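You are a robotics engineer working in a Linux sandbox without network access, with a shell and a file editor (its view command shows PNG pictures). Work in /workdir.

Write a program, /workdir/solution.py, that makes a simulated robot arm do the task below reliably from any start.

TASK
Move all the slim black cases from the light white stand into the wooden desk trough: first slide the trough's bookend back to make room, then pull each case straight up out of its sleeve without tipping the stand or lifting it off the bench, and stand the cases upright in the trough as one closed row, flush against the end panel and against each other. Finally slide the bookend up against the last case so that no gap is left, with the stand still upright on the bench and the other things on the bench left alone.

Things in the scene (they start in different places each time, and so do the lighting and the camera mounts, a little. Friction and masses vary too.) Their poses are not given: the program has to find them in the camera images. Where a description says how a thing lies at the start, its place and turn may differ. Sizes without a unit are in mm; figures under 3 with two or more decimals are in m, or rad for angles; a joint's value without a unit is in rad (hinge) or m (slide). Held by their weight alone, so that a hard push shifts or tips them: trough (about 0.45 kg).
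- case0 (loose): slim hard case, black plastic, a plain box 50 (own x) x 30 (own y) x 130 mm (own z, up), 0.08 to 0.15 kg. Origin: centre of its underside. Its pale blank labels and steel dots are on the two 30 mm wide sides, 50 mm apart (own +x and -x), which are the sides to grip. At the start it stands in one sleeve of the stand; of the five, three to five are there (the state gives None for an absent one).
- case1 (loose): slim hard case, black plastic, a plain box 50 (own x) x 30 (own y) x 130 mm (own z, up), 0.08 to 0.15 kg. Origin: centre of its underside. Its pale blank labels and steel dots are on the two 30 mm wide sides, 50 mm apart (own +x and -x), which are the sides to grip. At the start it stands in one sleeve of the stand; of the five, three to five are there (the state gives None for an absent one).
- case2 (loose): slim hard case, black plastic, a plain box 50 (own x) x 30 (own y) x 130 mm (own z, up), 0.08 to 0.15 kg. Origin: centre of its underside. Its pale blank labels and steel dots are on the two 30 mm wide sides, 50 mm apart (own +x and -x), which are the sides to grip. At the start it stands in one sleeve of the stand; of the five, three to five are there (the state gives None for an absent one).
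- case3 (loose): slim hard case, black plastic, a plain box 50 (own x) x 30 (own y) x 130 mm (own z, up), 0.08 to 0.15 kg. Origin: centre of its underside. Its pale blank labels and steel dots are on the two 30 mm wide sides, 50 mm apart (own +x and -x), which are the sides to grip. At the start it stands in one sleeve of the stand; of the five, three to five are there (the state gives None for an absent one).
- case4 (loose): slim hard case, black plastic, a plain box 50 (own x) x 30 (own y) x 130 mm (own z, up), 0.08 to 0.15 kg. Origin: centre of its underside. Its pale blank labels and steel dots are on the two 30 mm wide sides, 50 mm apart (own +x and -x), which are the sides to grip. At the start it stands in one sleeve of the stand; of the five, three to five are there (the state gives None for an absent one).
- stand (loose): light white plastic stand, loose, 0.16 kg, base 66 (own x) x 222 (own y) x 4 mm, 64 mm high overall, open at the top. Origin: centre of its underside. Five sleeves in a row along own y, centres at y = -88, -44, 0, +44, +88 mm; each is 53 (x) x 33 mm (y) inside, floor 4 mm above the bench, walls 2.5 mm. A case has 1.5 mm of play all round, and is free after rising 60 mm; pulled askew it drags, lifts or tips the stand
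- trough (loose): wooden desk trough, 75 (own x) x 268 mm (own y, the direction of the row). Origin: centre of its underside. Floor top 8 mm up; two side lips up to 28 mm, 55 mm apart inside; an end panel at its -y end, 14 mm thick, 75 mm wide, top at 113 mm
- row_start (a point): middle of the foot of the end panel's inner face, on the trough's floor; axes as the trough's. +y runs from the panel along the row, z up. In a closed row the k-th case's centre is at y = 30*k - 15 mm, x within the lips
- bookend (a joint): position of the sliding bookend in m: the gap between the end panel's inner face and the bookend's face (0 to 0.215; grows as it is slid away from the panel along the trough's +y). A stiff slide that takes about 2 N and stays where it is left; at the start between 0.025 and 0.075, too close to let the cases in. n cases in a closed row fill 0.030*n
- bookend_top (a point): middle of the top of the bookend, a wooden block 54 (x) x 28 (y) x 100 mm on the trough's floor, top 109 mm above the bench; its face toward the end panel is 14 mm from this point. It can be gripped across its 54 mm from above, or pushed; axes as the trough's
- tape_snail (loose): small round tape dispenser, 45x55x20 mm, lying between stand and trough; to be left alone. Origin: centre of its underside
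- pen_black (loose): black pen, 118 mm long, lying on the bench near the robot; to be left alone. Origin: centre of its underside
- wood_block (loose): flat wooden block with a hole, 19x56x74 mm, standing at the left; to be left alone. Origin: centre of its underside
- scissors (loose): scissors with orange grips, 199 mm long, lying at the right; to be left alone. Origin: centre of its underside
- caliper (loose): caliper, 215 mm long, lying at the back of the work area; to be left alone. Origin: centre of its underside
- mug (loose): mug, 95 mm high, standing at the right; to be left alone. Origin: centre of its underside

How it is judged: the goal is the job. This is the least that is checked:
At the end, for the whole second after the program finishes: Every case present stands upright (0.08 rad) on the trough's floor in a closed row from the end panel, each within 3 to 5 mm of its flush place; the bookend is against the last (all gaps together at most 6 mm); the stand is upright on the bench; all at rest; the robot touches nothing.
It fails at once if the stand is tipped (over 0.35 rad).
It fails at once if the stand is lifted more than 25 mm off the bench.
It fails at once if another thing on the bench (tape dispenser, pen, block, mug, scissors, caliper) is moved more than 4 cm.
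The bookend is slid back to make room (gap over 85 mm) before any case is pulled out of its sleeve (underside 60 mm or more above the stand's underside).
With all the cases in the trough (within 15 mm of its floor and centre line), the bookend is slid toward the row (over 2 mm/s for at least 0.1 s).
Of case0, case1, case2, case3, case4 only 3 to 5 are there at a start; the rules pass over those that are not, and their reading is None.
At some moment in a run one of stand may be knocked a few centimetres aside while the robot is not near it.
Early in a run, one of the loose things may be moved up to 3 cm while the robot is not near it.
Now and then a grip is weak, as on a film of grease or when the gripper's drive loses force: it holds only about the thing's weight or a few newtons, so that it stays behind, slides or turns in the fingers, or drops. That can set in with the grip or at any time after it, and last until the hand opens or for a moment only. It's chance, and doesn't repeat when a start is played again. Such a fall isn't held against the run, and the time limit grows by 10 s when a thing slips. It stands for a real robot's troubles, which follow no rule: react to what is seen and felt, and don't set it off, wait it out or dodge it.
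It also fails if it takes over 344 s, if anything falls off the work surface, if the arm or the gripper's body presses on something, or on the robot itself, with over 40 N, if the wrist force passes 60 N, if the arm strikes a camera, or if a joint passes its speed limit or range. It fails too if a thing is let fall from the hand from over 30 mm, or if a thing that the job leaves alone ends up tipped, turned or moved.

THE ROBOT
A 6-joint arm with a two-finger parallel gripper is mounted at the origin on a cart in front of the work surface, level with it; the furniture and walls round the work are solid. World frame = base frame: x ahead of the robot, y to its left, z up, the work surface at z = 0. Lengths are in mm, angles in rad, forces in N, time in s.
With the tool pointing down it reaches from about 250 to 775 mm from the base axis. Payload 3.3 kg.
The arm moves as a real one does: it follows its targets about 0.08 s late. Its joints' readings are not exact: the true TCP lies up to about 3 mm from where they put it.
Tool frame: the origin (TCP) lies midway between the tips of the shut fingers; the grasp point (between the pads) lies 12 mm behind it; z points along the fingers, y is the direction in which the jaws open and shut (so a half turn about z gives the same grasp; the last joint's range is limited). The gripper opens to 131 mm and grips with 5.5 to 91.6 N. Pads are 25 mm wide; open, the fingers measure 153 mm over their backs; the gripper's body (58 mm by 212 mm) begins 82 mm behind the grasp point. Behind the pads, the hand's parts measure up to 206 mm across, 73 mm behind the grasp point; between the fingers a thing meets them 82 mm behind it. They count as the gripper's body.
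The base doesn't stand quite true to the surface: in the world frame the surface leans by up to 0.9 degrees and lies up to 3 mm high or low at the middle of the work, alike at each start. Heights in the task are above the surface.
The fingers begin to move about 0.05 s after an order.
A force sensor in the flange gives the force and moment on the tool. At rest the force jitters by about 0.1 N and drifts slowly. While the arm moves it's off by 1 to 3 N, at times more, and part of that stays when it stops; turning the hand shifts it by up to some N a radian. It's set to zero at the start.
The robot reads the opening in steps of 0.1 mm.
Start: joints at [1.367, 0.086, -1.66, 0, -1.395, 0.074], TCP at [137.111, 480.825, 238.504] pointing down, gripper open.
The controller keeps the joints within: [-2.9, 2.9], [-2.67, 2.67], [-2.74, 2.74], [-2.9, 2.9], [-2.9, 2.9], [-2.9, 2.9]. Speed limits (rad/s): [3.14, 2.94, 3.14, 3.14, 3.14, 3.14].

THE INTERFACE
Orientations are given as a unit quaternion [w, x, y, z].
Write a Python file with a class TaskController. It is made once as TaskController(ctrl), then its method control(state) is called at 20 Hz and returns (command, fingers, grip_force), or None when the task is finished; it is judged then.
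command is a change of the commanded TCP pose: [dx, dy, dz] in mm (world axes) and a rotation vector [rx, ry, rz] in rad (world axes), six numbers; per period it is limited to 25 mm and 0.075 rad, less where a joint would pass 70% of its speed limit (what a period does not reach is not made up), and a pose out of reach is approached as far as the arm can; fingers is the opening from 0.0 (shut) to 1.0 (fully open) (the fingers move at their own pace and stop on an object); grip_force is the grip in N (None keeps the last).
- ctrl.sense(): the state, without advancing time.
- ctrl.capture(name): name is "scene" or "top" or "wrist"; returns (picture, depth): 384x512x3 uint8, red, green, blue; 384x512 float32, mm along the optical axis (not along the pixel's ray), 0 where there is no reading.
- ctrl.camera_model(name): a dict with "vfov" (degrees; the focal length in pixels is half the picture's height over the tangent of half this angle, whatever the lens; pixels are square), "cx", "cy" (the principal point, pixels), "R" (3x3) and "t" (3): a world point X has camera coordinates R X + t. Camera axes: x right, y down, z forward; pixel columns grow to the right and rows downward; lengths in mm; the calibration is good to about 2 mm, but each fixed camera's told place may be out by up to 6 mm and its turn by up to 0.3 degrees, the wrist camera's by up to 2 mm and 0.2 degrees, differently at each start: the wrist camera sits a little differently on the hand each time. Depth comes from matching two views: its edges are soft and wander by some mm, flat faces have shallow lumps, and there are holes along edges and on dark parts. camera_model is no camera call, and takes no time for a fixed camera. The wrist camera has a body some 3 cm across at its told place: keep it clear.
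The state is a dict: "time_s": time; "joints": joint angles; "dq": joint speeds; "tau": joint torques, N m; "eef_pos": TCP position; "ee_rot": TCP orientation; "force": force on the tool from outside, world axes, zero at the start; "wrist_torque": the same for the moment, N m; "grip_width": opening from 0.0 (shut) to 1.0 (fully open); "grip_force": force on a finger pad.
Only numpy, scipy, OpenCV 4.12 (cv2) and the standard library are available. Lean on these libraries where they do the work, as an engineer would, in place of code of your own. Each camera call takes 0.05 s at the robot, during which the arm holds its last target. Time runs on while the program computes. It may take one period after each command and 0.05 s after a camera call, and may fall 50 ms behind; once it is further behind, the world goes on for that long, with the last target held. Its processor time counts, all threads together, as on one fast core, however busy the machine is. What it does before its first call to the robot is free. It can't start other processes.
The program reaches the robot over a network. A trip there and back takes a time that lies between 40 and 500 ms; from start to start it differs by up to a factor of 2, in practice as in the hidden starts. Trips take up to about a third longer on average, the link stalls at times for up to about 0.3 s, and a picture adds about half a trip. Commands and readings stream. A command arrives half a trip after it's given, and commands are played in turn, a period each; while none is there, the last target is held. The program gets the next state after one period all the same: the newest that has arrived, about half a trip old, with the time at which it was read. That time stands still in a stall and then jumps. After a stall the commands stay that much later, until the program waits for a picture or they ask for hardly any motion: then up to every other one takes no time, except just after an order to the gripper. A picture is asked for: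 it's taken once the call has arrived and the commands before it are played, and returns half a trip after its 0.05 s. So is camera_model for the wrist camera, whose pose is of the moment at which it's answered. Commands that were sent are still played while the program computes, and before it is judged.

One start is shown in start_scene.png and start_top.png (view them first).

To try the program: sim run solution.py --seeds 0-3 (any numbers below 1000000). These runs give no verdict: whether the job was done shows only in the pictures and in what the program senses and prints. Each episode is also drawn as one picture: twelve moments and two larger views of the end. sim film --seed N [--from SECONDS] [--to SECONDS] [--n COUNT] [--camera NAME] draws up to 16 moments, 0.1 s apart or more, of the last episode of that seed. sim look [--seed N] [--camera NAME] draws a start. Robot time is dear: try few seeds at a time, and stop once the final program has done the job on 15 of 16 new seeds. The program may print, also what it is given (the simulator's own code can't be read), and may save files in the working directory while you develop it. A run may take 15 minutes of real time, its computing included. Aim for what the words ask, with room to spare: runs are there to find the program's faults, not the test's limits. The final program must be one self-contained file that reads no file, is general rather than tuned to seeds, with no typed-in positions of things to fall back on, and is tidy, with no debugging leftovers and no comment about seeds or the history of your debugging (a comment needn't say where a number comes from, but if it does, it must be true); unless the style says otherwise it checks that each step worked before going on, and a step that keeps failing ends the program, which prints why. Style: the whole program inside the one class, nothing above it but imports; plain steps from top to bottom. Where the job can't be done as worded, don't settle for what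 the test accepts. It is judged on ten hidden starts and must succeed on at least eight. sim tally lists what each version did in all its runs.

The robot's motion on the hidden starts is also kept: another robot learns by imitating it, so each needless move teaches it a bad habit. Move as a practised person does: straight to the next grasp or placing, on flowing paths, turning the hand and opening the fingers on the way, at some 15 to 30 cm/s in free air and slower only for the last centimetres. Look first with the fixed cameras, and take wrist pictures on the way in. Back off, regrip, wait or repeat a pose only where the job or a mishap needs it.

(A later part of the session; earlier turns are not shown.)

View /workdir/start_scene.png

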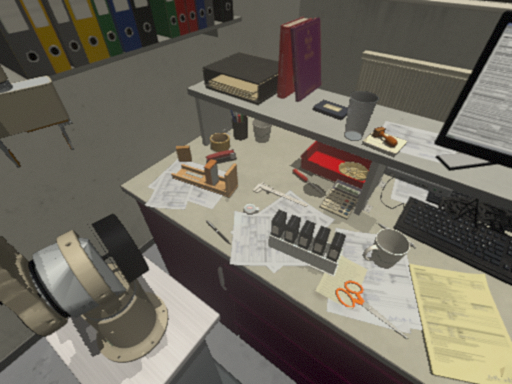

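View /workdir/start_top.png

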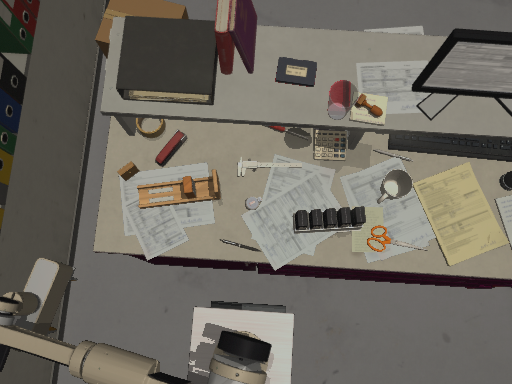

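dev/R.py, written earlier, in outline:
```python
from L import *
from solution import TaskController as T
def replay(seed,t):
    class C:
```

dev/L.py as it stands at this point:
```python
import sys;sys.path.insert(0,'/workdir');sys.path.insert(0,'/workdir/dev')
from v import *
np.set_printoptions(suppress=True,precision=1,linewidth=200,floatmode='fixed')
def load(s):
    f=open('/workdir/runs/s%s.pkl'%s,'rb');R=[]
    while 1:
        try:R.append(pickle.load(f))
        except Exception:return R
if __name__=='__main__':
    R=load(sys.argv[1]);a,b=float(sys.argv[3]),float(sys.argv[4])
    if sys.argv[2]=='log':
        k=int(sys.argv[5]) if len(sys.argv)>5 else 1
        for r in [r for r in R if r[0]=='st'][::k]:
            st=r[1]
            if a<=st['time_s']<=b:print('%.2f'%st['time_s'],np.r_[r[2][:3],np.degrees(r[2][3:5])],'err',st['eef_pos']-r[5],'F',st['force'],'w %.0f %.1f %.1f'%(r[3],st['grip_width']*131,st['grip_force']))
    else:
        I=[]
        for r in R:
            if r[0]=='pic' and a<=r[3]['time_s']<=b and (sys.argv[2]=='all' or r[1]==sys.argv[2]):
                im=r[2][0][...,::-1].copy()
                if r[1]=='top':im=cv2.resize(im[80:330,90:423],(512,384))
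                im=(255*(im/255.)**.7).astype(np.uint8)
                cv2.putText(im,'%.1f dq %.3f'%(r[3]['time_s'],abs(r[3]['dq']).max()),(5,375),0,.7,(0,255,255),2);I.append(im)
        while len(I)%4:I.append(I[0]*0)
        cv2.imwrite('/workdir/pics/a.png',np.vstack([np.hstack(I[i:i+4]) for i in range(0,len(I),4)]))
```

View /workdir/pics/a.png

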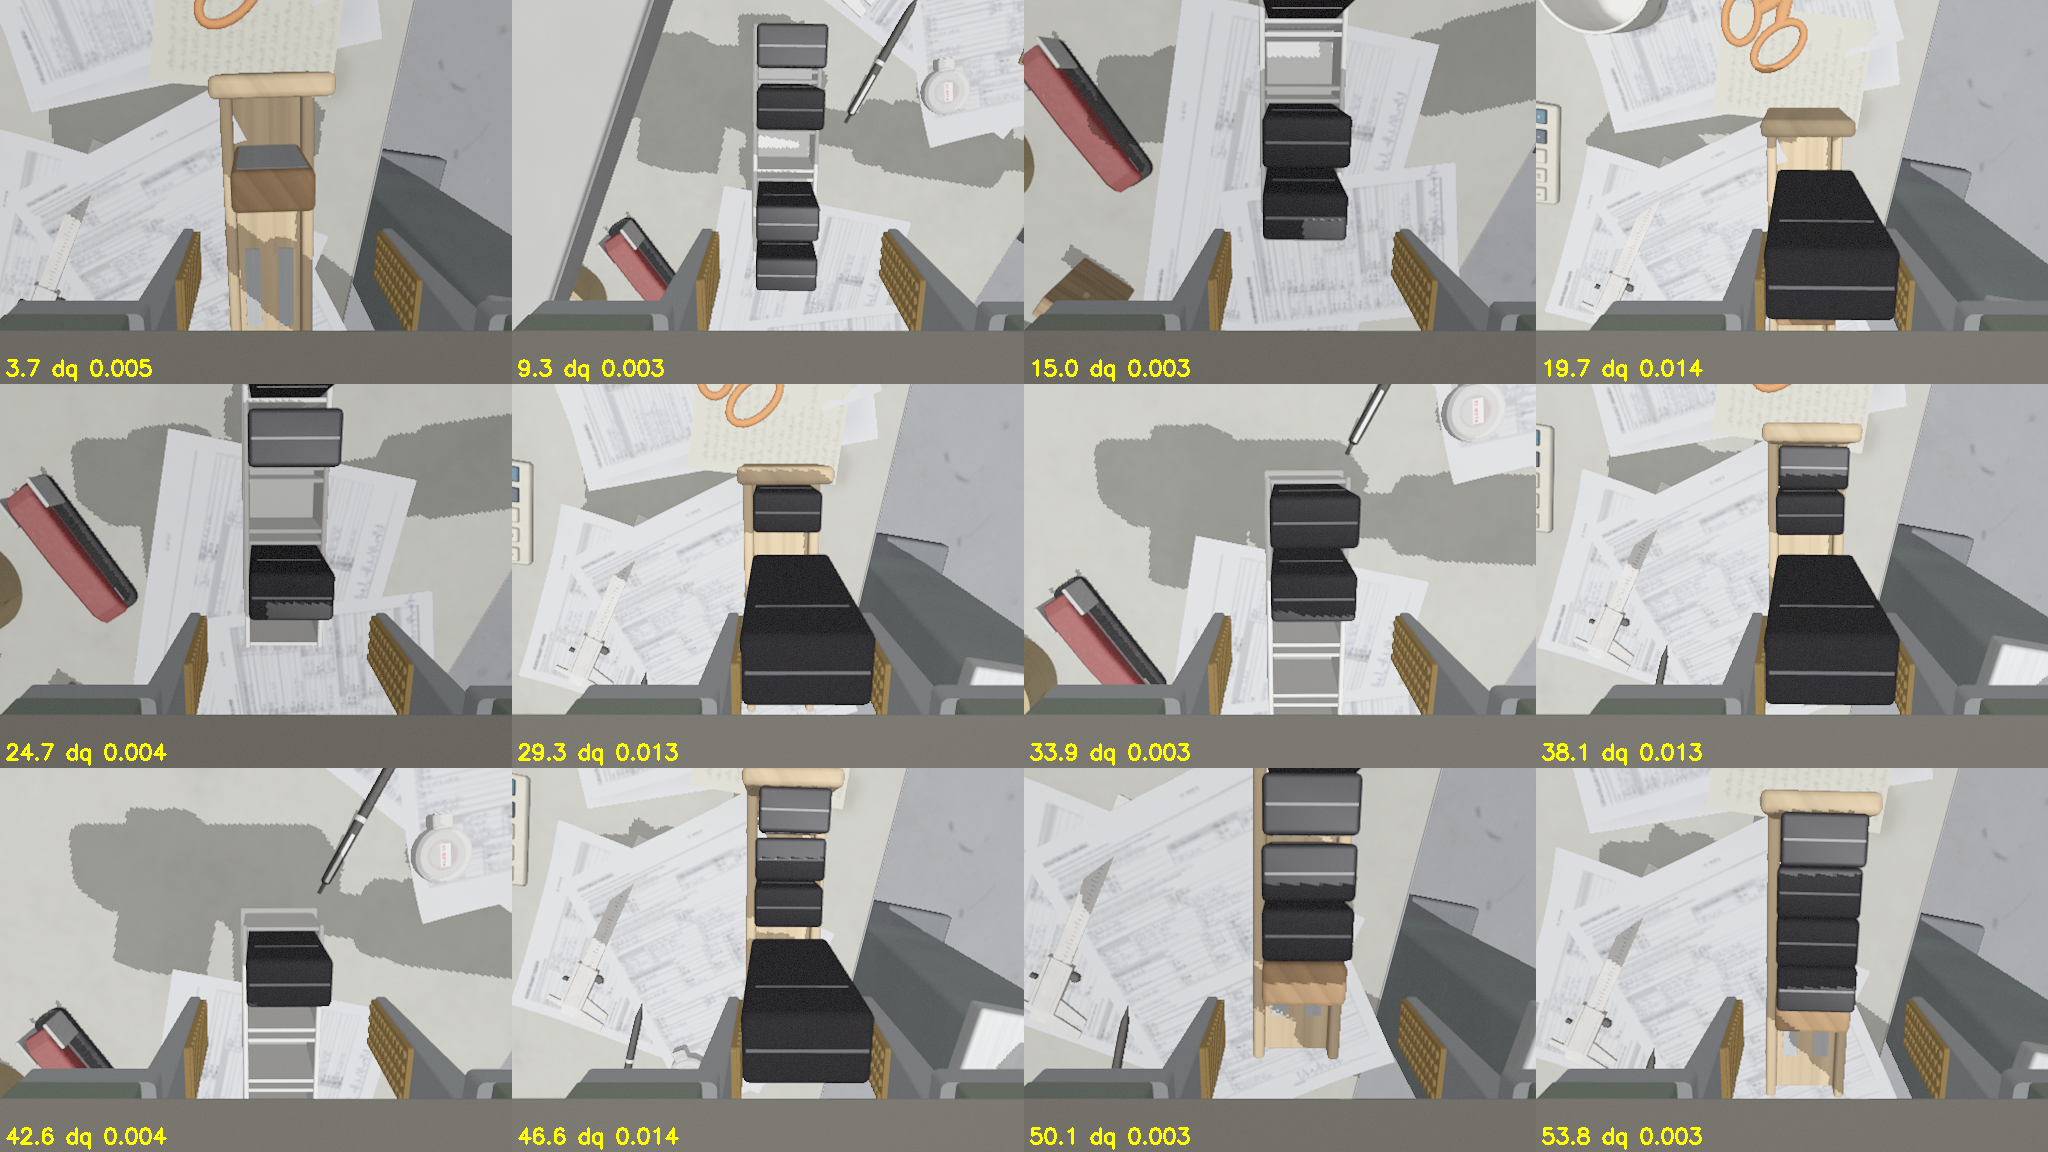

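```bash
cd /workdir; cat > dev/R4.py <<'E'
from R import *
import re
np.set_printoptions(precision=2)
seed=sys.argv[1];txt=open('/workdir/runs/s%s.txt'%seed).read()
out=[]
for k,(t,tr) in enumerate(re.findall(r'([\d.]+)   find_row_end \S+ trough \[([^\]]*)\]',txt)+re.findall(r'([\d.]+) < look_at_trough \[([^\]]*)\]',txt)[-1:]):
    t=float(t);tr=np.array(tr.split(),float);tr[3:]=np.radians(tr[3:])
    c,(P,col),im=replay(seed,t);hand=c.pose_of(c.seen_from);col_=[]
    h=c.find_held_case(P,col) if abs(c.width()-50)<3 else None
    c,(P,col),im=replay(seed,t)
    H=c.at(hand,*h) if h is not None else hand
    for pose,z,w,ys in ((H,2,25,(-25,0)),(tr,112,37.5,(-20,10)),(tr,27,37.5,(-5,130)),(tr,137,25,(-5,155))):
        o=ortho(c,im,pose,z,xs=(-42,42),ys=ys,k=4)
        for x in (-w,w):cv2.line(o,(int((x+42)*4),0),(int((x+42)*4),2000),(0,0,255))
        for y in {2:(-15,),112:(-14,0),27:(),137:range(15,150,30)}[z]:cv2.line(o,(0,int((y-ys[0])*4)),(120,int((y-ys[0])*4)),(0,0,255))
        col_.append(o)
    out.append(np.vstack(col_))
cv2.imwrite('/workdir/pics/a.png',np.hstack(out))
E
python3 dev/R4.py 26
```

View /workdir/pics/a.png

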